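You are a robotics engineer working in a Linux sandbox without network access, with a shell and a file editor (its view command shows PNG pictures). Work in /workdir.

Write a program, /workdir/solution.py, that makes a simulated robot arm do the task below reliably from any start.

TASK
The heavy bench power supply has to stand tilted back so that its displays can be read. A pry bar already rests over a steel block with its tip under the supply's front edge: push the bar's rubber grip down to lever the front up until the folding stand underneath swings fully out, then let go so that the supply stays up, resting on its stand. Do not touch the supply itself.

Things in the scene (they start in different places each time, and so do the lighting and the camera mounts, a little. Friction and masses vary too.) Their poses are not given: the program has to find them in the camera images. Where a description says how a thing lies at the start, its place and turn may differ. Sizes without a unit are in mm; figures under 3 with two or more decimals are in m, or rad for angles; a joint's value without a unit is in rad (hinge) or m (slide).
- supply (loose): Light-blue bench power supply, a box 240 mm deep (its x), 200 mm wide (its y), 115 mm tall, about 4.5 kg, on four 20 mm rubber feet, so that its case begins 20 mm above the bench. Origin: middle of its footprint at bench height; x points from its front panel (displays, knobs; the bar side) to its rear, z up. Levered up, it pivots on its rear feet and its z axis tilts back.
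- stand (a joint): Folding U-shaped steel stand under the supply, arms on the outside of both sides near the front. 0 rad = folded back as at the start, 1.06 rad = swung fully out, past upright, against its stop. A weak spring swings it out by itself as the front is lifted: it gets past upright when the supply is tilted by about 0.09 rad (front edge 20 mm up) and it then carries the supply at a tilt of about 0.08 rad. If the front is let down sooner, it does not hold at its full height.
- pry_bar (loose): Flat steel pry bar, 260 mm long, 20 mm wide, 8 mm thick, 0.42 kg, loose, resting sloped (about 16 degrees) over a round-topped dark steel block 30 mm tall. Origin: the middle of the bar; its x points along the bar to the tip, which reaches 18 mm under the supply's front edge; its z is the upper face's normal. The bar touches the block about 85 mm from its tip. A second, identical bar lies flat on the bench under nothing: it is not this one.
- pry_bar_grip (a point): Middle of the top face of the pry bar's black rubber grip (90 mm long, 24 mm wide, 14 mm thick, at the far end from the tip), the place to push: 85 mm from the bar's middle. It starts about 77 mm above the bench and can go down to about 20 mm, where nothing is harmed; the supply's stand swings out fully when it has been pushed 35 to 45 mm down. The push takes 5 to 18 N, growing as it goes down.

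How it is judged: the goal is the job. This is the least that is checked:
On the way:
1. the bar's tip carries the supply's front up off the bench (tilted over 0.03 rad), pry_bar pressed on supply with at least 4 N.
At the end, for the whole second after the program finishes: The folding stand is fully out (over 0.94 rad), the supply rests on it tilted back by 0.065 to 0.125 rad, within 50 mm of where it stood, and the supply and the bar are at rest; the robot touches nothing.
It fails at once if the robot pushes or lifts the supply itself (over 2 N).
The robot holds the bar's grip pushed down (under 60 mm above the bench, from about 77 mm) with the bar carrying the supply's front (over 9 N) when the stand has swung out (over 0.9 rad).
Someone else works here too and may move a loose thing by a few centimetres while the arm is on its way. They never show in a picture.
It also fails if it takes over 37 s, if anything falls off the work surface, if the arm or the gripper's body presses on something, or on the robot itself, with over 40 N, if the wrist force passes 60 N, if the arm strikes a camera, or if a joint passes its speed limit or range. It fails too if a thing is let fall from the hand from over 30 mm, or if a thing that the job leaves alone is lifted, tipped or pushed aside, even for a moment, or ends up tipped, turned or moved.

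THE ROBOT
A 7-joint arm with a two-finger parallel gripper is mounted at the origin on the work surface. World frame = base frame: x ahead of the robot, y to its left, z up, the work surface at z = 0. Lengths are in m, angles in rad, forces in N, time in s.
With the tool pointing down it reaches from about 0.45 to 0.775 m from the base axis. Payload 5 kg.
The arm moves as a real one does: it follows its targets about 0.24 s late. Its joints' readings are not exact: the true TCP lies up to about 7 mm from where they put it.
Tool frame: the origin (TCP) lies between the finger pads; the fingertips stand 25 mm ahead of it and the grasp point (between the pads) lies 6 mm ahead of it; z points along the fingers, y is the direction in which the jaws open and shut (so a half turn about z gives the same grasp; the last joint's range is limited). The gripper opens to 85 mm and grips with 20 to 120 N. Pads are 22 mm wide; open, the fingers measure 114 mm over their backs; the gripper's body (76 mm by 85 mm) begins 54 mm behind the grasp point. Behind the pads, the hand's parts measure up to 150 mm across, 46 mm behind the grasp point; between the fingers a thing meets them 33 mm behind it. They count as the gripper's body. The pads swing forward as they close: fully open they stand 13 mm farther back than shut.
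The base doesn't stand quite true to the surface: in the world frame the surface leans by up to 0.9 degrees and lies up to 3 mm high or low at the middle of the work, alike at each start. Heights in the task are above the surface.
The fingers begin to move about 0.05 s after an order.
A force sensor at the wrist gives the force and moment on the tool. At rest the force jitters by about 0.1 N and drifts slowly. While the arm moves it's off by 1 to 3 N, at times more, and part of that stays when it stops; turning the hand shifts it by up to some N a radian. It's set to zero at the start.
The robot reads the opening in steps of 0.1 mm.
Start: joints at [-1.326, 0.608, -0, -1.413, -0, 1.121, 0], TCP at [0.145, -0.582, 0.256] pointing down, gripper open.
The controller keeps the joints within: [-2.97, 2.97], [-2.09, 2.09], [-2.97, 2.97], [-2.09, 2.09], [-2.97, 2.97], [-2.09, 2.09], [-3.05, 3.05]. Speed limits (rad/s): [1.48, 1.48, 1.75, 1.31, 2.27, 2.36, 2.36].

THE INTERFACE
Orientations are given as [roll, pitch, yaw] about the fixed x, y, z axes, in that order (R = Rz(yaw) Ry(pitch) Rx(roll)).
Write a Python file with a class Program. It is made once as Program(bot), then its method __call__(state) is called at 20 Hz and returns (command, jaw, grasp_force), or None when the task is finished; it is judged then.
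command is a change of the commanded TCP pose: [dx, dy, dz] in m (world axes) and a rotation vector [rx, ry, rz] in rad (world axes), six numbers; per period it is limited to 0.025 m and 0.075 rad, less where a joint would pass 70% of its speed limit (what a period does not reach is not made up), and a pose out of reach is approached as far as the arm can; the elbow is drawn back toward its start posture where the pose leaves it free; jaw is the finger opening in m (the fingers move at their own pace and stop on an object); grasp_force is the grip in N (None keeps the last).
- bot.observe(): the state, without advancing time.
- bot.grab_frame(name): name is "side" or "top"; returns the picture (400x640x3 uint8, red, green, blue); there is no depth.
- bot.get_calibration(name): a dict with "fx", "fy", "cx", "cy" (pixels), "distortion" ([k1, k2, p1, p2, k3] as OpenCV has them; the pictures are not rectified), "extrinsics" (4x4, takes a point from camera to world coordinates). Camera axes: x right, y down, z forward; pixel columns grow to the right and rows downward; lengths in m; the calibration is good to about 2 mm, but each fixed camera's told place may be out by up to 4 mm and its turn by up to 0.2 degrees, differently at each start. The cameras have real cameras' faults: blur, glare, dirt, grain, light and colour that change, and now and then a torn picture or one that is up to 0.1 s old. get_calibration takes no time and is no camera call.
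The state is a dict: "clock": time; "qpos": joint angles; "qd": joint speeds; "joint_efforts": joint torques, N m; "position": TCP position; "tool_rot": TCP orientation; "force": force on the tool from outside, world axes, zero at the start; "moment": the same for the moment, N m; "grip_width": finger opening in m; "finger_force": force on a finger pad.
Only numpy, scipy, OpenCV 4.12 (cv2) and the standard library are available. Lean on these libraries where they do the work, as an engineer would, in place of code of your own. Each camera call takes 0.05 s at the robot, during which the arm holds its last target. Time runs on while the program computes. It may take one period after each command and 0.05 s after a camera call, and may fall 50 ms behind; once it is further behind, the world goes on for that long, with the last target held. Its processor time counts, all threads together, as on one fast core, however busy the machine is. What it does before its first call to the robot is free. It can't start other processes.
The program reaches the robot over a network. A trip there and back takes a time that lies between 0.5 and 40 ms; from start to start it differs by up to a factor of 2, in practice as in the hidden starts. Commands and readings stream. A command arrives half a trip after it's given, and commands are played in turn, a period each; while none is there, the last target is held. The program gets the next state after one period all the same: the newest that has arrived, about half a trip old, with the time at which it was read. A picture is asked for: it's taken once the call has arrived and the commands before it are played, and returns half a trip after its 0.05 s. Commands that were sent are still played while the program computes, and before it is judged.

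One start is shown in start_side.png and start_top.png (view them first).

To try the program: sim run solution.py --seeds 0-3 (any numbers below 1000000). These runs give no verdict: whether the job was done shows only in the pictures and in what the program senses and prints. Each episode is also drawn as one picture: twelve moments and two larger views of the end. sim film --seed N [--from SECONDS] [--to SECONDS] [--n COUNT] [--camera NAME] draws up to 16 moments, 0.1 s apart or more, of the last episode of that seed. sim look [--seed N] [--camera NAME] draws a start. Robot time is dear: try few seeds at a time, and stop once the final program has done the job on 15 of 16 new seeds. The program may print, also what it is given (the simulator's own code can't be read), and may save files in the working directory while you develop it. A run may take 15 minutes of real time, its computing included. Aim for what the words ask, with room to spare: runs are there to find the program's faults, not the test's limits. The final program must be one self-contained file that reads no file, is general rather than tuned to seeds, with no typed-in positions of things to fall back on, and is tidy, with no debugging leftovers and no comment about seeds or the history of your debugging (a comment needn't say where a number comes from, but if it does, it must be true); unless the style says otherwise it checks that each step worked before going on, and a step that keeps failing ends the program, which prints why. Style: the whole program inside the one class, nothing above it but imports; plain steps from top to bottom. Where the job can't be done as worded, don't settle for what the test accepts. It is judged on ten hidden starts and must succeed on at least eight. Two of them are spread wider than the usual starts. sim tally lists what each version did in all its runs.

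View /workdir/start_side.png

View /workdir/start_top.png

```bash
cd /workdir; ls -la; sim --help; sim run --help; sim look --help; nproc
```

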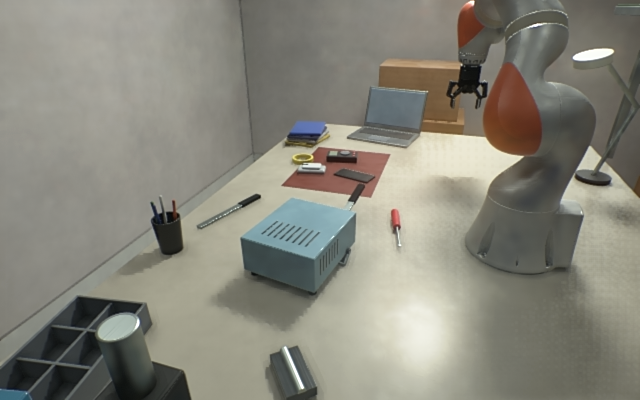

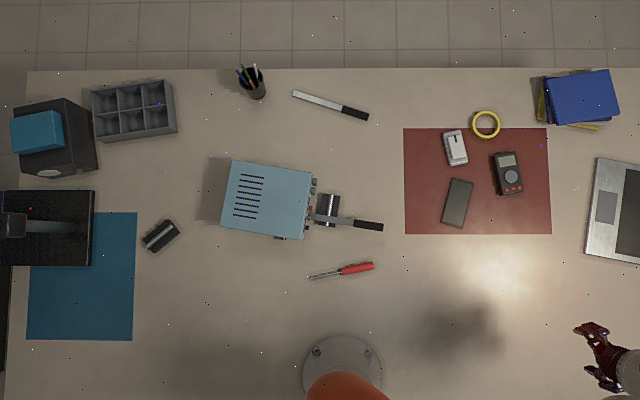

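```text
total 604
drwxr-xr-x  3 agent agent   4096 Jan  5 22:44 .
drwxr-xr-x 23 root  root    4096 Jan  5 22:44 ..
drwxr-xr-x  2 agent agent   4096 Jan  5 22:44 pics
-rw-r--r--  1 agent agent 257874 Jan  1  1970 start_side.png
-rw-r--r--  1 agent agent 347606 Jan  1  1970 start_top.png
usage: sim [-h] {run,look,film,tally} ...

positional arguments:
  {run,look,film,tally}

options:
  -h, --help            show this help message and exit
usage: sim run [-h] [--seeds SEEDS] [--film] program

positional arguments:
  program

options:
  -h, --help     show this help message and exit
  --seeds SEEDS
  --film
usage: sim look [-h] [--seed SEED] [--camera CAMERA]

options:
  -h, --help       show this help message and exit
  --seed SEED
  --camera CAMERA
4
```

```bash
cd /workdir; for s in 0 1 2 3 4 5 6 7; do sim look --seed $s; done; ls pics; sim film --help; sim tally
```

```text
picture: /workdir/pics/look_1.png
picture: /workdir/pics/look_2.png
picture: /workdir/pics/look_3.png
picture: /workdir/pics/look_4.png
picture: /workdir/pics/look_5.png
picture: /workdir/pics/look_6.png
picture: /workdir/pics/look_7.png
picture: /workdir/pics/look_8.png
look_1.png
look_2.png
look_3.png
look_4.png
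look_5.png
look_6.png
look_7.png
look_8.png
usage: sim film [-h] [--seed SEED] [--from START] [--to STOP] [--n N]
                [--camera CAMERA]

options:
  -h, --help       show this help message and exit
  --seed SEED
  --from START
  --to STOP
  --n N
  --camera CAMERA
no runs yet
```

```bash
cd /workdir; python3 -c "
import cv2
for i in range(1,9): print(cv2.imread(f'pics/look_{i}.png').shape)"
```

View /workdir/pics/look_1.png

```text
(400, 640, 3)
(400, 640, 3)
(400, 640, 3)
(400, 640, 3)
(400, 640, 3)
(400, 640, 3)
(400, 640, 3)
(400, 640, 3)
```

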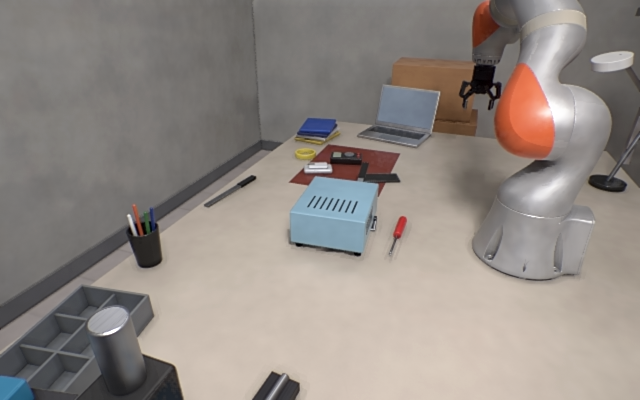

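```bash
cd /workdir; for s in $(seq 0 15); do sim look --seed $s --camera top >/dev/null; done; python3 -c "
import cv2, numpy as np
im=[cv2.imread(f'pics/look_{i}.png')[50:330,140:540] for i in range(9,25)]
cv2.imwrite('m.png',np.vstack([np.hstack(im[i*4:i*4+4]) for i in range(4)]))"
mkdir -p data
cat > cap.py <<'E'
import numpy as np, pickle, time
class Program:
    def __init__(s,bot):
        s.bot=bot
    def __call__(s,st):
        b=s.bot
        d={'cal':{n:b.get_calibration(n) for n in('top','side')},'top':[b.grab_frame('top') for _ in range(5)],'side':[b.grab_frame('side') for _ in range(3)],'st':st}
        print(d['cal'],st,b.observe()['clock'])
        n='data/c%d.pkl'%(time.time()*1000); print(n)
        pickle.dump(d,open(n,'wb'))
E
sim run cap.py --seeds 0-1; ls data
```

View /workdir/m.png

```text
seed 0: ran (1.82 s)
  peaks (forces smoothed over 0.04 s; joint_speed as a share of its limit): {'wrist_N': 0.03, 'joint_speed': 0.0}
  printed:
    {'top': {'fx': 385.01666666666665, 'fy': 385.1333333333334, 'cx': 322.5444444444445, 'cy': 201.2722222222222, 'distortion': array([ 5.900e-03, -4.444e-02, -1.500e-04, -7.000e-05,  3.001e-02]), 'extrinsics': array([[-5.92212411e-03, -9.93254783e-01,  1.15800966e-01,
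             4.08180139e-01],
           [-9.99982204e-01,  5.96576320e-03,  3.02598241e-05,
             2.95968009e-02],
           [-7.20896857e-04, -1.15798726e-01, -9.93272438e-01,
             1.20797869e+00],
           [ 0.00000000e+00,  0.00000000e+00,  0.00000000e+00,
             1.00000000e+00]])}, 'side': {'fx': 390.29, 'fy': 389.74, 'cx': 325.39, 'cy': 200.27, 'distortion': array([-0.05142,  0.05872, -0.00047,  0.00085, -0.01933]), 'extrinsics': array([[-0.94503274, -0.15924499,  0.28557689,  0.21468746],
           [-0.3268331 ,  0.43425856, -0.83940433,  0.99497677],
           [ 0.00965673, -0.88660055, -0.46243509,  0.60456397],
           [ 0.        ,  0.        ,  0.        ,  1.        ]])}} {'clock': 0.0, 'qpos': array([-1.32600253e+00,  6.07798774e-01,  4.87287062e-06, -1.41319870e+00,
            8.26527460e-08,  1.12059312e+00,  4.62615315e-06]), 'qd': array([-9.31340614e-04, -2.87401279e-04, -7.36393148e-04,  5.00805152e-04,
            7.25329879e-05,  1.72662846e-03,  2.59607414e-04]), 'joint_efforts': array([-3.91910496e-01, -5.84164424e+01, -6.02110719e-01,  2.38183091e+01,
           -6.45857850e-01,  2.79588870e-02,  3.20484527e-02]), 'position': array([ 0.14541406, -0.5821024 ,  0.2563223 ]), 'tool_rot': array([-3.14158980e+00, -2.06537632e-06, -1.32600319e+00]), 'force': array([0., 0., 0.]), 'moment': array([-0.00177949, -0.00115104, -0.00267663]), 'finger_force': 0.0, 'grip_width': 0.08534599999999999} 0.5083
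    data/c1799214492658.pkl
seed 1: ran (1.81 s)
  peaks (forces smoothed over 0.04 s; joint_speed as a share of its limit): {'wrist_N': 0.03, 'joint_speed': 0.0}
  printed:
    {'top': {'fx': 385.01666666666665, 'fy': 385.1333333333334, 'cx': 322.5444444444445, 'cy': 201.2722222222222, 'distortion': array([ 5.900e-03, -4.444e-02, -1.500e-04, -7.000e-05,  3.001e-02]), 'extrinsics': array([[-0.02011023, -0.99196251,  0.12492379,  0.39302022],
           [-0.99978638,  0.0205489 ,  0.00222376,  0.03935048],
           [-0.00477293, -0.12485238, -0.99216385,  1.23056866],
           [ 0.        ,  0.        ,  0.        ,  1.        ]])}, 'side': {'fx': 390.29, 'fy': 389.74, 'cx': 325.39, 'cy': 200.27, 'distortion': array([-0.05142,  0.05872, -0.00047,  0.00085, -0.01933]), 'extrinsics': array([[-0.9519163 , -0.1214862 ,  0.28124092,  0.21411836],
           [-0.30519355,  0.45601815, -0.83600499,  1.00947347],
           [-0.02668789, -0.88163969, -0.47116792,  0.61878   ],
           [ 0.        ,  0.        ,  0.        ,  1.        ]])}} {'clock': 0.0, 'qpos': array([-1.32599951e+00,  6.07801538e-01,  6.65929309e-07, -1.41320170e+00,
            9.34810151e-07,  1.12060110e+00, -1.33641187e-06]), 'qd': array([-8.04863879e-04,  3.38043438e-05,  9.13741506e-04,  1.24903531e-03,
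            1.81101470e-04,  1.07011546e-03,  5.07398391e-04]), 'joint_efforts': array([-3.87236047e-01, -5.83816600e+01, -5.85389578e-01,  2.38597136e+01,
           -6.14874177e-01,  4.13177446e-02,  3.15038547e-02]), 'position': array([ 0.14541284, -0.58209876,  0.25631956]), 'tool_rot': array([-3.14159143e+00,  1.16810338e-05, -1.32599803e+00]), 'force': array([0., 0., 0.]), 'moment': array([ 0.00264132, -0.00604323,  0.00178795]), 'finger_force': 0.0, 'grip_width': 0.08534599999999999} 0.5
    data/c1799214492887.pkl
2 run
c1799214492658.pkl
c1799214492887.pkl
```

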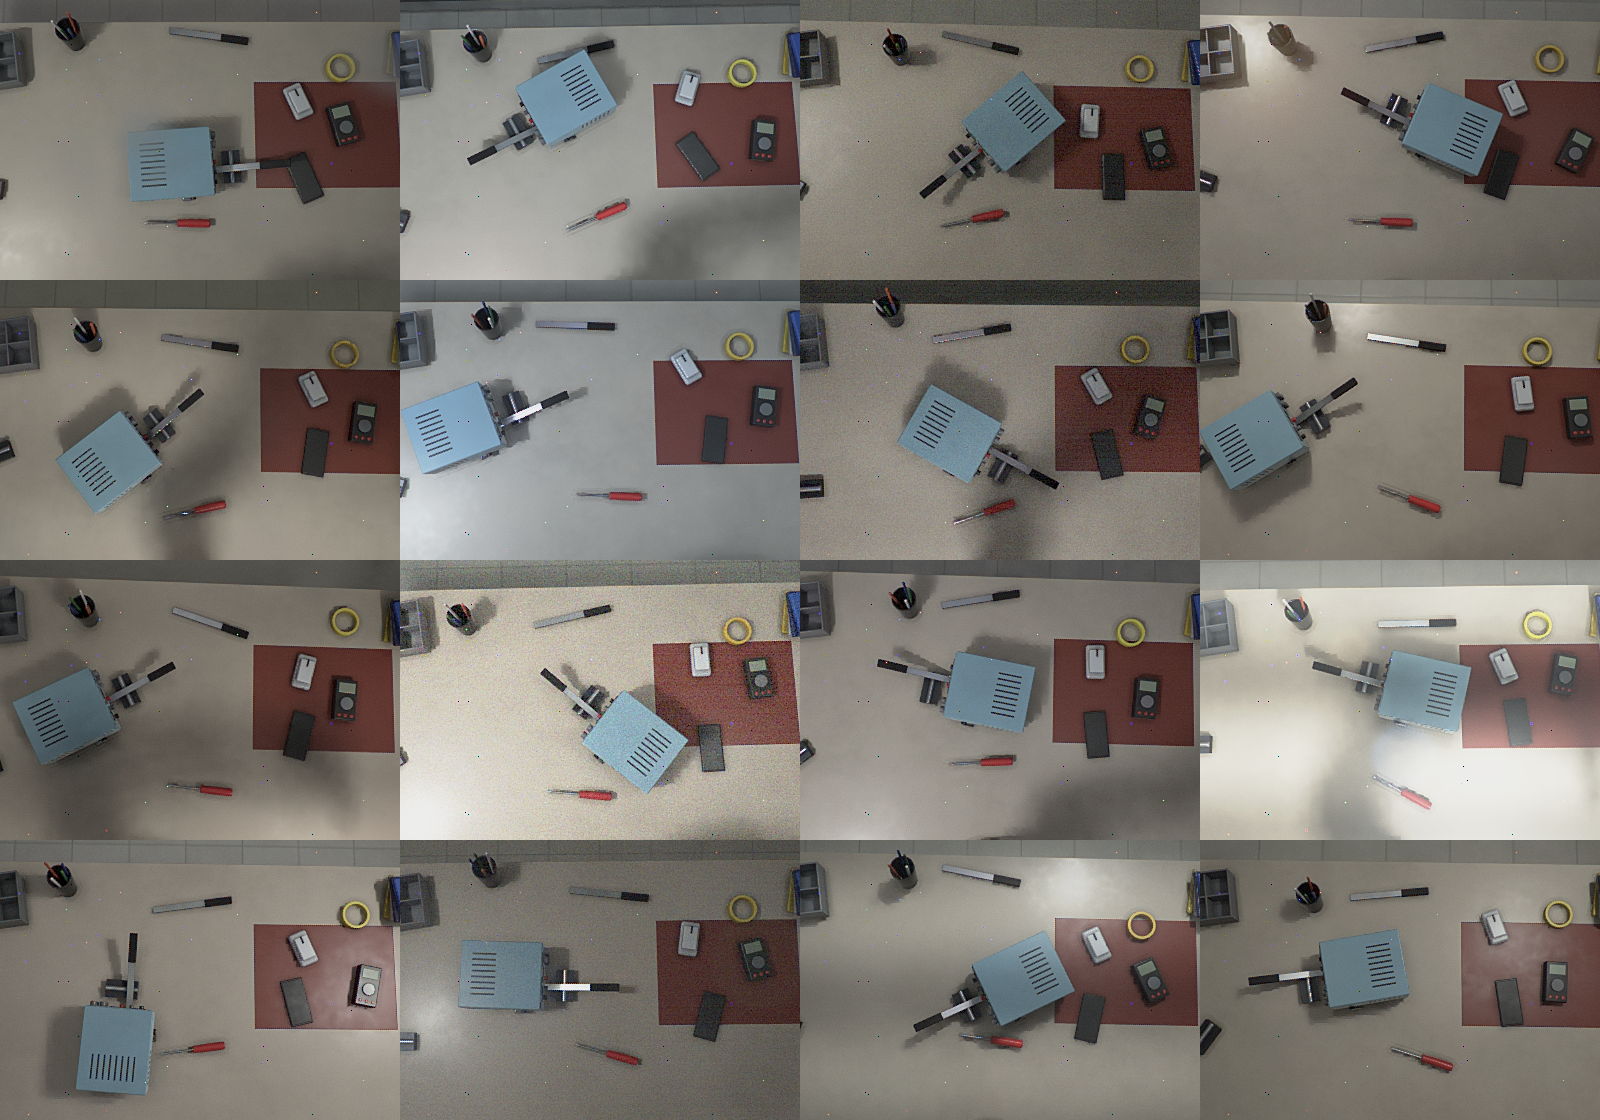

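```bash
cd /workdir; mkdir -p looks; for s in $(seq 0 15); do cp pics/look_$((s+9)).png looks/$s.png; done; time (for s in $(seq 16 79); do p=$(sim look --seed $s --camera top | awk '{print $2}'); cp $p looks/$s.png; done); python3 -c "
import cv2, numpy as np,pickle,glob
im=[cv2.resize(cv2.imread(f'looks/{i}.png')[40:340,120:540],(280,200),interpolation=cv2.INTER_AREA) for i in range(16,79)]
cv2.imwrite('m.png',np.vstack([np.hstack(im[i*7:i*7+7]) for i in range(9)]))
d=[pickle.load(open(f,'rb')) for f in sorted(glob.glob('data/c*'))]
a=np.median(d[0]['top'],0)[150:280,260:480];b=np.median(d[1]['top'],0)[90:220,180:400]
cv2.imwrite('z.png',cv2.resize(np.vstack([a,b])[...,::-1].astype('u1'),None,fx=5,fy=5,interpolation=cv2.INTER_CUBIC))"
```

View /workdir/m.png

View /workdir/z.png

```text

real	2m8.173s
user	0m2.034s
sys	0m0.509s
```

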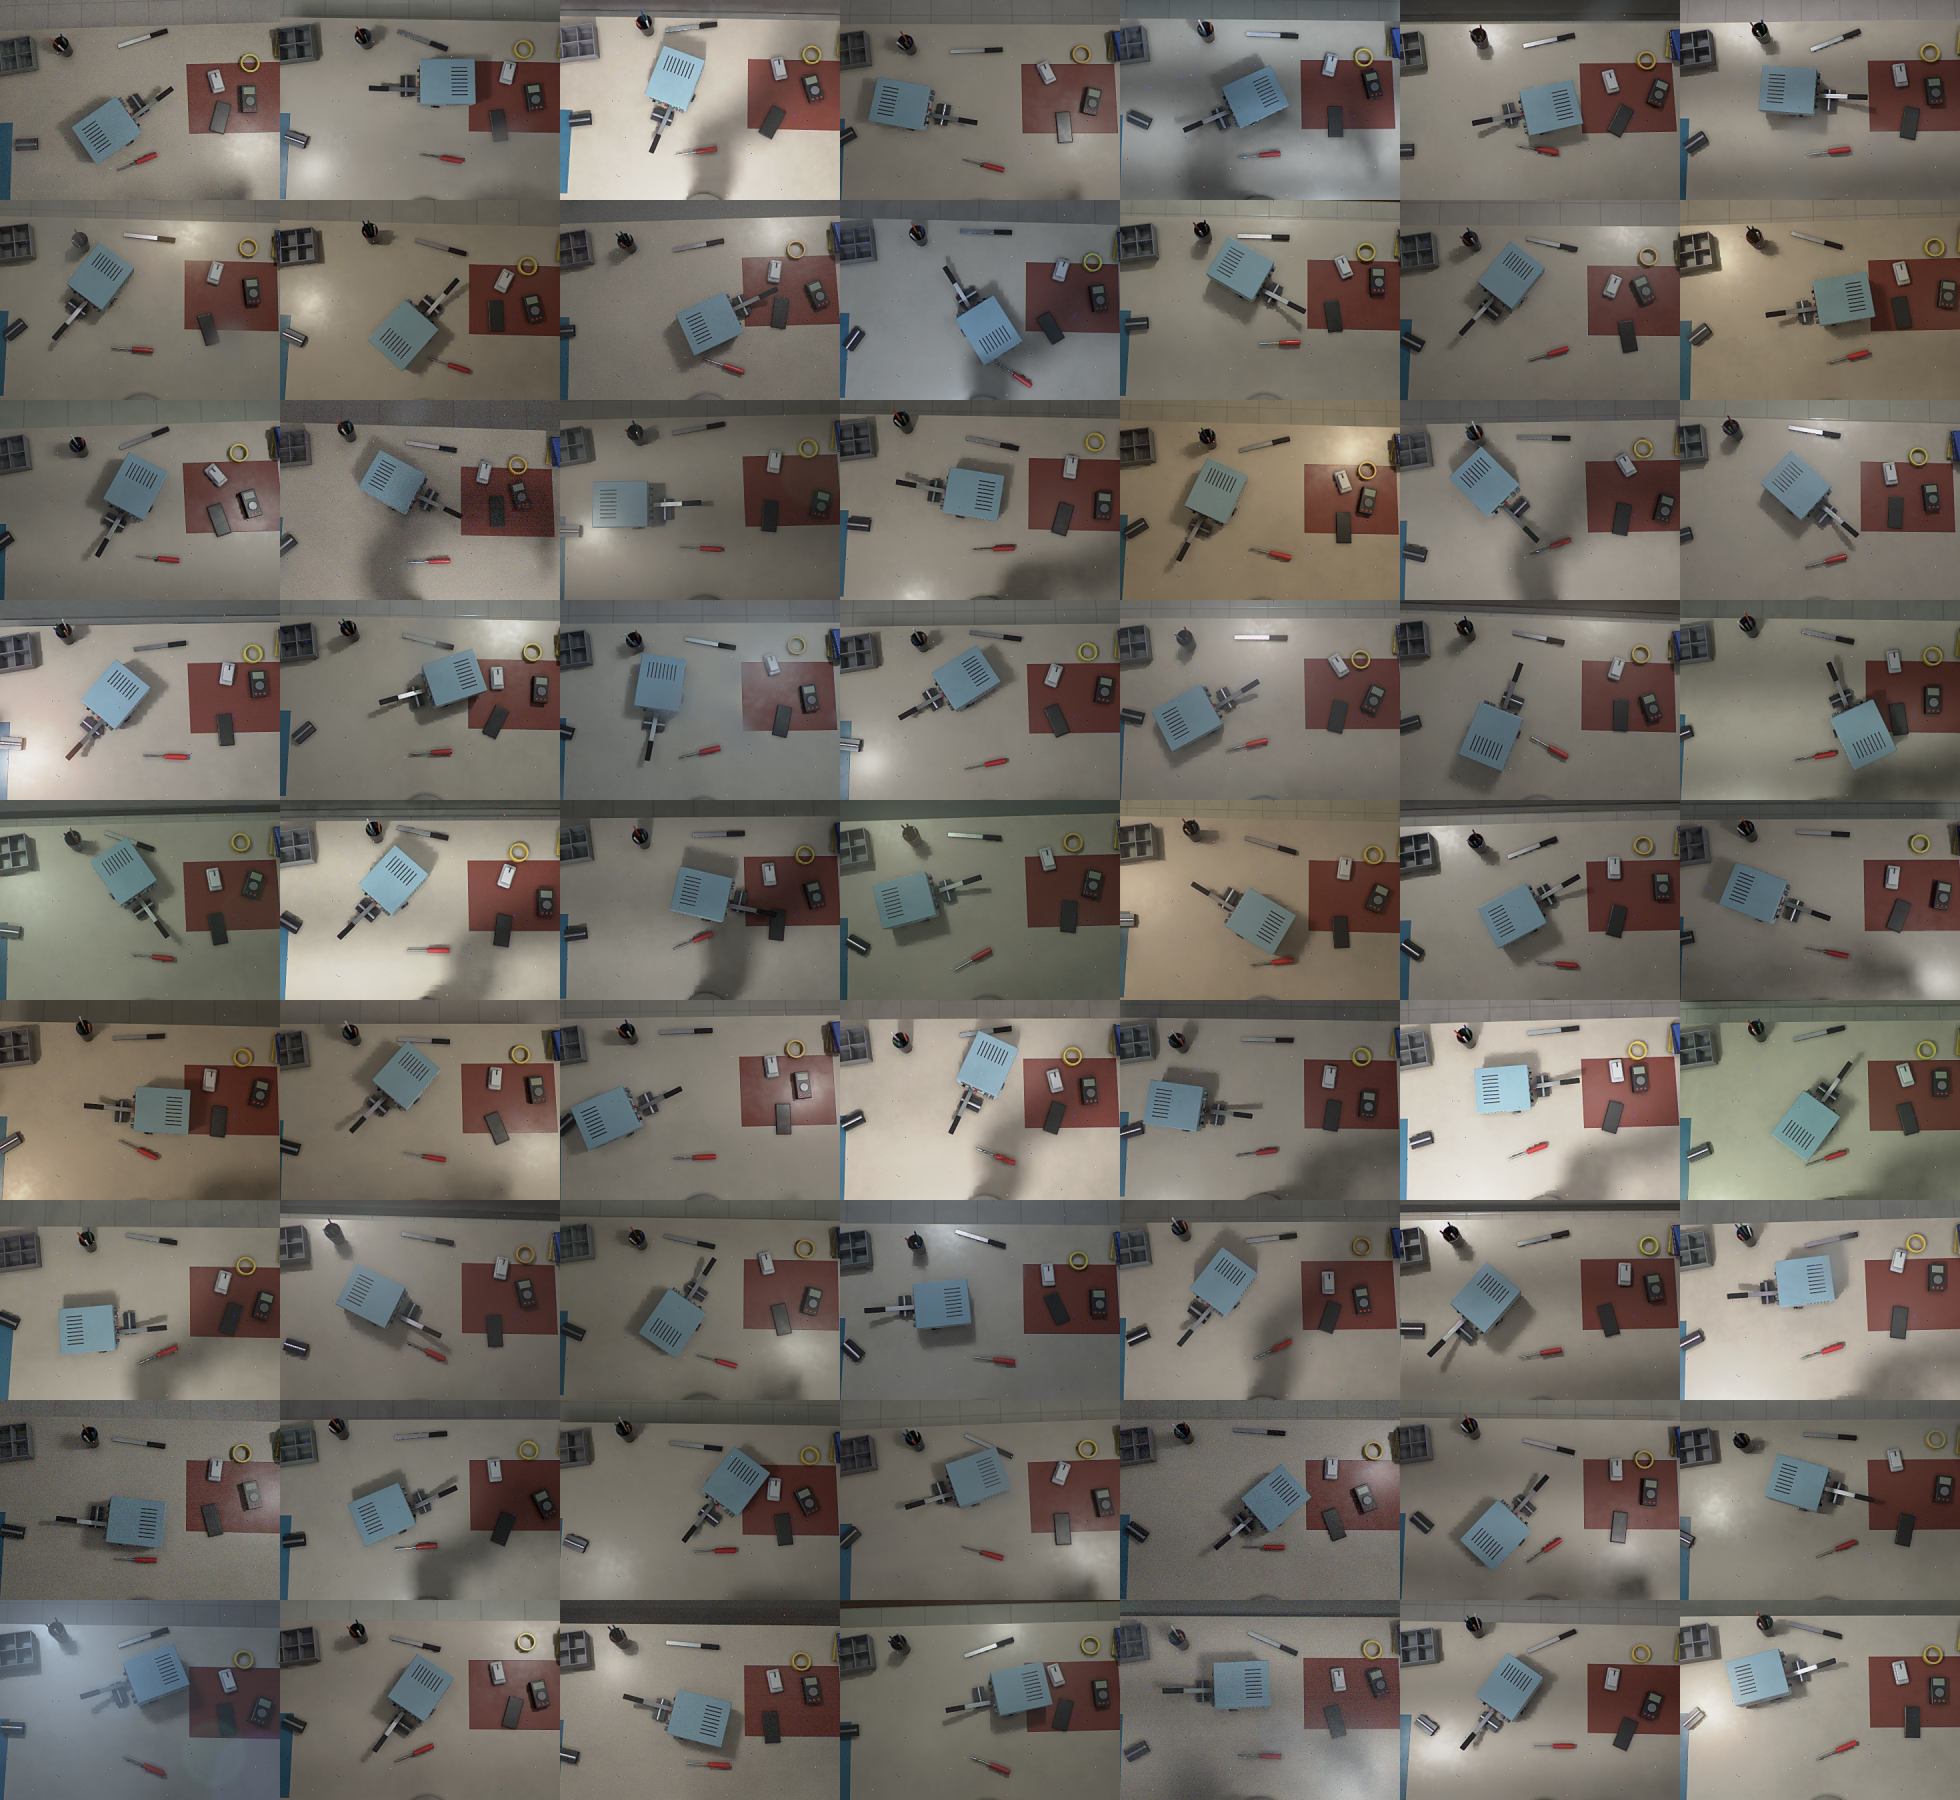

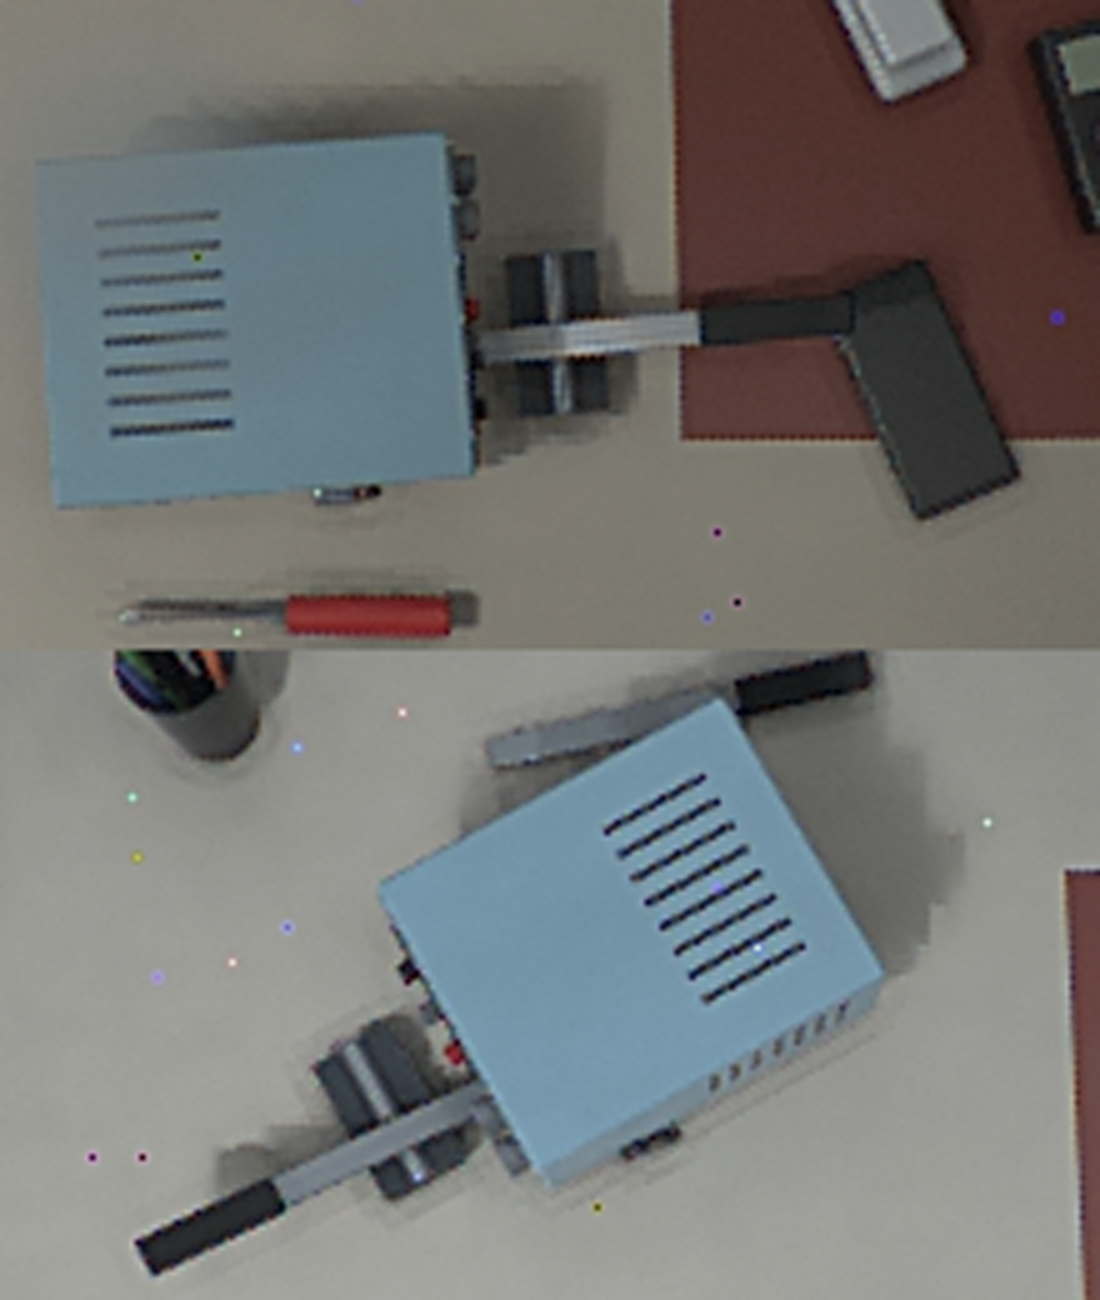

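```bash
cd /workdir; cat > solution.py <<'E'
import cv2
import numpy as np
from scipy.spatial.transform import Rotation


class Program:
    """Levers the supply onto its stand by pushing the pry bar's grip down with shut fingers."""

    # The things (m, rad).
    SUPPLY_TOP = 0.135
    SUPPLY_DEPTH, SUPPLY_WIDTH = 0.240, 0.200
    GRIP_HEIGHT = 0.077
    GRIP_LENGTH, GRIP_WIDTH, BAR_WIDTH = 0.090, 0.024, 0.020
    GRIP_FROM_SUPPLY = 0.307    # level distance from the supply's middle
    BAR_SLOPE = 0.28
    LEVER = 0.130               # from the block to the grip's middle

    def __init__(self, bot):
        cv2.setNumThreads(1)
        self.bot = bot
        self.camera = bot.get_calibration("top")

    # ---------------------------------------------------------------- seeing

    def take_picture(self):
        """The median of a few top views, which is rid of grain and torn frames."""
        frames = [self.bot.grab_frame("top") for _ in range(5)]
        return np.median(frames, axis=0).astype(np.float32)

    def view_of_plane(self, picture, middle, axis_u, axis_v, half_u, half_v, pixel):
        """Resamples the picture on a plane in the world: columns along axis_u, rows along axis_v."""
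        cols, rows = round(half_u / pixel), round(half_v / pixel)
        pose, cam = self.camera["extrinsics"], self.camera
        corner = middle - pixel * (cols * axis_u + rows * axis_v) - pose[:3, 3]
        to_ray = pose[:3, :3].T @ np.column_stack([pixel * axis_u, pixel * axis_v, corner])
        lens = np.array([[cam["fx"], 0, cam["cx"]], [0, cam["fy"], cam["cy"]], [0, 0, 1]])
        maps = cv2.initUndistortRectifyMap(lens, np.asarray(cam["distortion"]), np.linalg.inv(to_ray),
                                           np.eye(3), (2 * cols + 1, 2 * rows + 1), cv2.CV_32FC1)
        return cv2.remap(picture, *maps, cv2.INTER_LINEAR, borderMode=cv2.BORDER_REPLICATE)

    @staticmethod
    def axes(yaw, slope=0.0):
        """The x and y axes of a thing whose x heads along yaw and dips by slope."""
        return Rotation.from_euler("xyz", [0, slope, yaw]).as_matrix().T[:2]

    def find_supply(self, picture):
        """The middle of the supply's top and its yaw (front to rear), or None."""
        pixel, middle = 0.005, np.array([0.6, 0.0, self.SUPPLY_TOP])
        view = np.log(self.view_of_plane(cv2.blur(picture, (3, 3)), middle, *self.axes(0), 0.55, 0.75, pixel) + 10)
        blue = (view[..., 1] + view[..., 2]) / 2 - view[..., 0]
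        blue = np.clip((blue - np.median(blue)) / 0.2, 0, 1)

        # The case: a blue rectangle of the right size with nothing blue around it.
        y, x = np.mgrid[-42:43, -42:43] * pixel
        fits = []
        for yaw in np.radians(np.arange(0, 180, 3)):
            beyond = np.maximum(abs(x * np.cos(yaw) + y * np.sin(yaw)) - self.SUPPLY_DEPTH / 2,
                                abs(y * np.cos(yaw) - x * np.sin(yaw)) - self.SUPPLY_WIDTH / 2)
            case = np.clip(0.5 - beyond / pixel, 0, 1)
            rim = np.clip(0.5 - (beyond - 0.03) / pixel, 0, 1) - case
            _, score, _, place = cv2.minMaxLoc(cv2.filter2D(blue, -1, case / case.sum() - rim / rim.sum()))
            fits.append((score, yaw, place))
        score, yaw, place = max(fits)
        middle[:2] += (np.array(place) - np.array(blue.shape[::-1]) // 2) * pixel

        # The vents: dark slots along the rear half of the top.
        vents = []
        for turn in np.arange(4) * np.pi / 2:
            along, across = self.axes(yaw + turn)
            patch = self.view_of_plane(picture, middle + 0.05 * along, along, across, 0.025, 0.065, 0.002)
            vents.append((np.median(abs(np.diff(patch.mean(axis=(1, 2))))), yaw + turn))
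        self.dbg = (score, sorted(v[0] for v in vents)[-2:])
        return (middle, max(vents)[1]) if score > 0.3 else None

    def fit_bar(self, picture, grip, yaws, reach_along, reach_across, pixel):
        """The best match of the bar's outline near a guess: score, grip's middle and yaw."""
        def shifted(image, along=0.0, across=0.0):
            return np.roll(image, (-round(across / pixel), -round(along / pixel)), axis=(0, 1))

        def mean(image, length, width):
            return cv2.blur(image, (int(length / pixel) | 1, int(width / pixel) | 1))

        light = np.log(picture.max(axis=2) + 10)
        length, width = self.GRIP_LENGTH, self.GRIP_WIDTH
        cols, rows = round(reach_along / pixel), round(reach_across / pixel)
        fits = []
        for yaw in yaws:
            view = self.view_of_plane(light, grip, *self.axes(yaw, self.BAR_SLOPE),
                                      reach_along + 0.12, reach_across + 0.035, pixel)
            view = cv2.GaussianBlur(view, (0, 0), 0.0015 / pixel)
            rise_across = np.tanh((shifted(view, across=0.004) - shifted(view, across=-0.004)) / 0.4)
            rise_along = np.tanh((shifted(view, along=0.004) - shifted(view, along=-0.004)) / 0.4)
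            side, end = mean(rise_across, length, 0), mean(rise_along, 0, 0.7 * width)
            steel, body = abs(mean(rise_across, 0.05, 0)), mean(view, 0.9 * length, 0.5 * width)
            sides = np.minimum(shifted(side, across=width / 2), -shifted(side, across=-width / 2))
            ends = shifted(end, along=length / 2) - shifted(end, along=-length / 2)
            shaft = sum(shifted(steel, length / 2 + 0.03, s * self.BAR_WIDTH / 2) for s in (-1, 1))
            dark = np.tanh(np.minimum(shifted(body, across=width), shifted(body, across=-width)) - body)
            match = (2 * sides + ends + 0.5 * shaft + dark) / 6
            row, col = np.array(match.shape) // 2
            _, score, _, place = cv2.minMaxLoc(match[row - rows:row + rows + 1, col - cols:col + cols + 1])
            fits.append((score, yaw, place))
        score, yaw, place = max(fits)
        seen = grip + pixel * (np.array(place) - [cols, rows]) @ self.axes(yaw, self.BAR_SLOPE)
        eye = self.camera["extrinsics"][:3, 3]
        return score, eye + (seen - eye) * (self.GRIP_HEIGHT - eye[2]) / (seen[2] - eye[2]), yaw

    def find_bar(self, picture, grip, yaw):
        """The grip's middle and the bar's yaw (grip to tip) near a guess of both, or None."""
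        _, grip, yaw = self.fit_bar(picture, grip, yaw + np.radians(np.arange(-27, 28, 3)), 0.06, 0.11, 0.002)
        score, grip, yaw = self.fit_bar(picture, grip, yaw + np.radians(np.arange(-3, 4)), 0.006, 0.006, 0.001)
        self.dbg2 = score
        return (grip, yaw) if score > 0.15 else None
E
cat > off.py <<'E'
import cv2,numpy as np,pickle,glob,time,sys
from solution import Program
cal=pickle.load(open(sorted(glob.glob('data/c*'))[0],'rb'))['cal']
class B:
    def get_calibration(s,n): return cal[n]
p=Program(B()); out=[]
for i in range(int(sys.argv[1]),int(sys.argv[2])):
    im=cv2.imread(f'looks/{i}.png')[...,::-1].astype('f4'); t=time.process_time()
    m,y=p.find_supply(im); t1=time.process_time()
    g=m-p.GRIP_FROM_SUPPLY*p.axes(y)[0]; g[2]=.077
    g2,y2=p.find_bar(im,g,y) or (g,y)
    print(i,round(p.dbg[0],2),np.round(p.dbg[1],1),'bar',round(p.dbg2,2),(p.axes(y)@(g2-g)*1e3).round(),round(np.degrees(y2-y)),g2[:2].round(2),round(np.hypot(*g2[:2]),2),round(t1-t,2),round(time.process_time()-t1,2))
    v=p.view_of_plane(im,g2,*p.axes(y2,.28),.11,.05,.001)[...,::-1].astype('u1').copy()
    for a in(-45,45):
        for b in (-12,12): cv2.circle(v,(110+a,50+b),1,(0,255,0),-1)
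    cv2.putText(v,str(i),(2,14),0,.5,(0,255,255)); out.append(v)
cv2.imwrite('m.png',np.vstack([np.hstack(out[i:i+8]) for i in range(0,len(out),8)]))
E
python3 off.py 0 80
```

View /workdir/m.png

```text
0 0.85 [0.3 9.6] bar 0.66 [-2. 12.] 2 [ 0.5  -0.24] 0.56 0.23 0.04
1 0.84 [ 0.4 19.7] bar 0.86 [ 10. -11.] -2 [0.53 0.33] 0.62 0.17 0.04
2 0.91 [ 0.7 15.9] bar 0.83 [12.  4.] 1 [0.44 0.18] 0.47 0.17 0.04
3 0.89 [ 0.4 15.5] bar 0.86 [  9. -11.] 2 [0.71 0.11] 0.72 0.17 0.04
4 0.89 [ 0.4 11.1] bar 0.81 [14.  2.] 0 [0.63 0.01] 0.63 0.17 0.03
5 0.86 [ 0.4 21. ] bar 0.91 [ 9. 23.] -1 [0.64 0.11] 0.65 0.16 0.03
6 0.9 [ 0.7 18.3] bar 0.92 [ 11. -21.] 0 [ 0.4  -0.15] 0.43 0.16 0.03
7 0.86 [ 0.4 16.8] bar 0.88 [ 12. -11.] 2 [0.67 0.14] 0.69 0.17 0.04
8 0.86 [ 0.4 13.7] bar 0.88 [ 10. -16.] 1 [0.66 0.1 ] 0.67 0.17 0.04
9 0.89 [ 1.3 21.2] bar 0.83 [11. -0.] 0 [0.64 0.12] 0.65 0.16 0.03
10 0.9 [ 0.4 17.3] bar 0.83 [ 5. 28.] 3 [0.68 0.3 ] 0.74 0.16 0.04
11 0.83 [ 0.6 14.8] bar 0.78 [10.  3.] 2 [0.67 0.2 ] 0.7 0.17 0.04
12 0.89 [ 0.4 16.5] bar 0.83 [7. 9.] -2 [0.67 0.18] 0.7 0.17 0.04
13 0.8 [ 0.7 14.5] bar 0.92 [12. 11.] 1 [ 0.55 -0.03] 0.55 0.17 0.04
14 0.89 [ 0.5 15.4] bar 0.87 [11.  1.] 1 [0.45 0.19] 0.49 0.16 0.04
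15 0.88 [ 0.4 15.1] bar 0.86 [ 4. 25.] 0 [0.58 0.38] 0.69 0.16 0.03
16 0.9 [ 0.8 15.3] bar 0.84 [ 8. 17.] 1 [ 0.6 -0.1] 0.61 0.16 0.03
17 0.89 [ 0.3 17.4] bar 0.88 [  4. -17.] 0 [0.63 0.19] 0.66 0.16 0.04
18 0.91 [ 0.4 25.3] bar 0.87 [ 12. -15.] -1 [0.38 0.21] 0.44 0.16 0.04
19 0.88 [ 0.4 14.2] bar 0.85 [16. 14.] 0 [0.48 0.06] 0.48 0.17 0.04
20 0.9 [ 0.5 11.4] bar 0.9 [8. 2.] 0 [0.46 0.3 ] 0.55 0.17 0.04
21 0.92 [ 0.4 16.5] bar 0.83 [4. 9.] 0 [0.48 0.26] 0.55 0.17 0.04
22 0.87 [ 0.3 16.2] bar 0.94 [ 3. -9.] 0 [ 0.59 -0.16] 0.61 0.17 0.04
23 0.89 [ 0.4 14.1] bar 0.9 [10. 11.] 0 [0.44 0.36] 0.56 0.17 0.04
24 0.91 [ 0.3 13.6] bar 0.9 [ 5. 14.] -1 [ 0.63 -0.13] 0.65 0.17 0.04
25 0.88 [ 0.5 15.1] bar 0.76 [  9. -15.] 1 [ 0.6 -0.3] 0.67 0.17 0.04
26 0.87 [ 0.4 16.1] bar 0.89 [  6. -23.] 3 [0.69 0.15] 0.7 0.17 0.04
27 0.88 [ 0.4 13.9] bar 0.9 [11. 19.] -2 [ 0.54 -0.15] 0.56 0.17 0.04
28 0.9 [ 0.4 13.5] bar 0.92 [12. 18.] 1 [0.46 0.33] 0.56 0.17 0.04
29 0.92 [ 0.4 14.2] bar 0.86 [ 6. -8.] 0 [0.51 0.21] 0.55 0.18 0.04
30 0.91 [ 0.4 14.7] bar 0.89 [10. 16.] -2 [0.37 0.17] 0.41 0.17 0.04
31 0.88 [ 0.8 16.7] bar 0.86 [ 18. -20.] 1 [ 0.52 -0.14] 0.54 0.17 0.04
32 0.72 [ 0.5 11. ] bar 0.89 [  9. -12.] 1 [0.56 0.05] 0.56 0.17 0.04
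33 0.9 [ 0.4 15. ] bar 0.84 [-2.  7.] -2 [0.65 0.34] 0.73 0.17 0.04
34 0.9 [ 0.3 14.9] bar 0.86 [14. 32.] 0 [0.35 0.34] 0.49 0.17 0.04
35 0.88 [ 0.3 17.4] bar 0.83 [10. 23.] 0 [0.42 0.05] 0.43 0.17 0.04
36 0.84 [ 0.3 11.7] bar 0.89 [ 10. -16.] -2 [ 0.44 -0.12] 0.46 0.17 0.04
37 0.89 [ 0.4 23. ] bar 0.76 [ 1. -8.] -2 [0.35 0.3 ] 0.46 0.17 0.04
38 0.85 [ 0.4 17.5] bar 0.91 [11.  7.] 0 [0.58 0.15] 0.59 0.17 0.04
39 0.82 [ 0.3 14.9] bar 0.9 [16.  6.] 2 [0.35 0.23] 0.42 0.17 0.04
40 0.89 [ 0.3 17.2] bar 0.87 [10. 15.] 1 [0.52 0.33] 0.61 0.17 0.04
41 0.88 [ 0.4 13.7] bar 0.69 [8. 8.] -4 [0.64 0.05] 0.64 0.17 0.04
42 0.9 [ 0.4 12.8] bar 0.85 [ 2. -3.] 0 [0.7  0.11] 0.71 0.17 0.04
43 0.9 [ 0.4 13.4] bar 0.85 [-1.  4.] 1 [ 0.7  -0.05] 0.7 0.17 0.04
44 0.88 [ 0.5 15.6] bar 0.87 [12. -5.] 0 [ 0.44 -0.08] 0.45 0.16 0.04
45 0.91 [ 0.4 22.5] bar 0.89 [ 4. 15.] -1 [0.44 0.33] 0.55 0.17 0.04
46 0.88 [ 0.4 12.5] bar 0.77 [ 8. -3.] 0 [ 0.52 -0.28] 0.59 0.17 0.04
47 0.86 [ 0.4 12. ] bar 0.89 [  6. -19.] -2 [0.67 0.04] 0.67 0.18 0.04
48 0.9 [ 0.4 16. ] bar 0.85 [  5. -20.] 1 [0.63 0.27] 0.68 0.18 0.04
49 0.91 [ 0.4 14.8] bar 0.89 [  7. -28.] -1 [ 0.66 -0.13] 0.67 0.17 0.04
50 0.89 [ 0.3 14.8] bar 0.84 [  8. -14.] -3 [0.51 0.01] 0.51 0.18 0.04
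51 0.88 [ 0.4 14.3] bar 0.85 [13. 12.] -3 [0.55 0.21] 0.59 0.18 0.04
52 0.88 [ 0.4 13.9] bar 0.87 [ 7. 23.] 1 [0.47 0.28] 0.55 0.18 0.04
53 0.85 [ 0.3 11.8] bar 0.86 [9. 8.] 0 [0.61 0.13] 0.62 0.18 0.04
54 0.87 [ 0.4 24.3] bar 0.88 [10. 27.] -1 [0.46 0.12] 0.48 0.17 0.04
55 0.86 [ 0.4 13.8] bar 0.81 [21. -8.] 1 [0.51 0.09] 0.51 0.17 0.04
56 0.9 [ 0.4 24.3] bar 0.85 [ 10. -26.] 0 [ 0.66 -0.13] 0.67 0.18 0.04
57 0.91 [ 0.4 18.7] bar 0.89 [ 3. -6.] -1 [ 0.71 -0.1 ] 0.72 0.17 0.04
58 0.89 [ 0.4 18.4] bar 0.81 [14. 28.] 1 [ 0.45 -0.06] 0.45 0.17 0.04
59 0.86 [ 0.3 11.1] bar 0.86 [ 4. 16.] 1 [ 0.43 -0.04] 0.44 0.18 0.04
60 0.9 [ 0.3 13.3] bar 0.82 [  5. -22.] 4 [ 0.73 -0.03] 0.73 0.18 0.04
61 0.88 [ 0.3 13.8] bar 0.9 [ 2. 15.] 1 [0.53 0.47] 0.71 0.18 0.04
62 0.88 [ 0.3 16.2] bar 0.83 [12. -2.] -2 [0.41 0.34] 0.53 0.17 0.04
63 0.88 [ 0.4 15.5] bar 0.9 [ 2. 38.] 1 [0.37 0.46] 0.59 0.18 0.04
64 0.82 [ 0.4 14.6] bar 0.82 [  2. -22.] -1 [0.6  0.38] 0.7 0.18 0.04
65 0.89 [ 0.9 14.6] bar 0.9 [ -1. -17.] -2 [0.49 0.33] 0.59 0.18 0.04
66 0.91 [ 0.4 14.8] bar 0.85 [ 6. 24.] -1 [ 0.61 -0.11] 0.62 0.17 0.04
67 0.89 [ 0.3 13.9] bar 0.87 [13. 15.] 2 [0.43 0.06] 0.43 0.17 0.04
68 0.82 [0.4 6.9] bar 0.88 [ 10. -18.] 1 [0.56 0.3 ] 0.63 0.18 0.04
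69 0.9 [ 0.8 15.6] bar 0.92 [14. -1.] 3 [0.39 0.17] 0.43 0.18 0.04
70 0.92 [ 0.3 14.4] bar 0.84 [  7. -12.] 1 [0.65 0.  ] 0.65 0.16 0.04
71 0.9 [ 0.4 16.8] bar 0.91 [ 10. -36.] 1 [ 0.58 -0.19] 0.61 0.16 0.03
72 0.85 [ 0.4 12. ] bar 0.42 [ 7. 32.] -1 [0.6  0.23] 0.64 0.16 0.03
73 0.91 [ 0.4 16.5] bar 0.92 [12.  8.] 1 [0.39 0.18] 0.43 0.16 0.04
74 0.9 [ 0.8 15.3] bar 0.84 [ 2. 14.] 1 [0.58 0.31] 0.66 0.17 0.04
75 0.83 [ 0.3 13. ] bar 0.88 [ 19. -19.] 1 [0.54 0.12] 0.55 0.17 0.04
76 0.88 [ 1.  15.1] bar 0.8 [-5.  0.] 1 [0.62 0.4 ] 0.74 0.17 0.04
77 0.9 [ 0.4 15.5] bar 0.86 [ 9. 19.] 3 [0.4  0.33] 0.51 0.18 0.04
78 0.83 [ 0.4 19.9] bar 0.85 [2. 8.] -2 [ 0.74 -0.02] 0.74 0.17 0.04
79 0.9 [ 0.3 16.3] bar 0.81 [0. 7.] -1 [ 0.64 -0.31] 0.71 0.16 0.03
```

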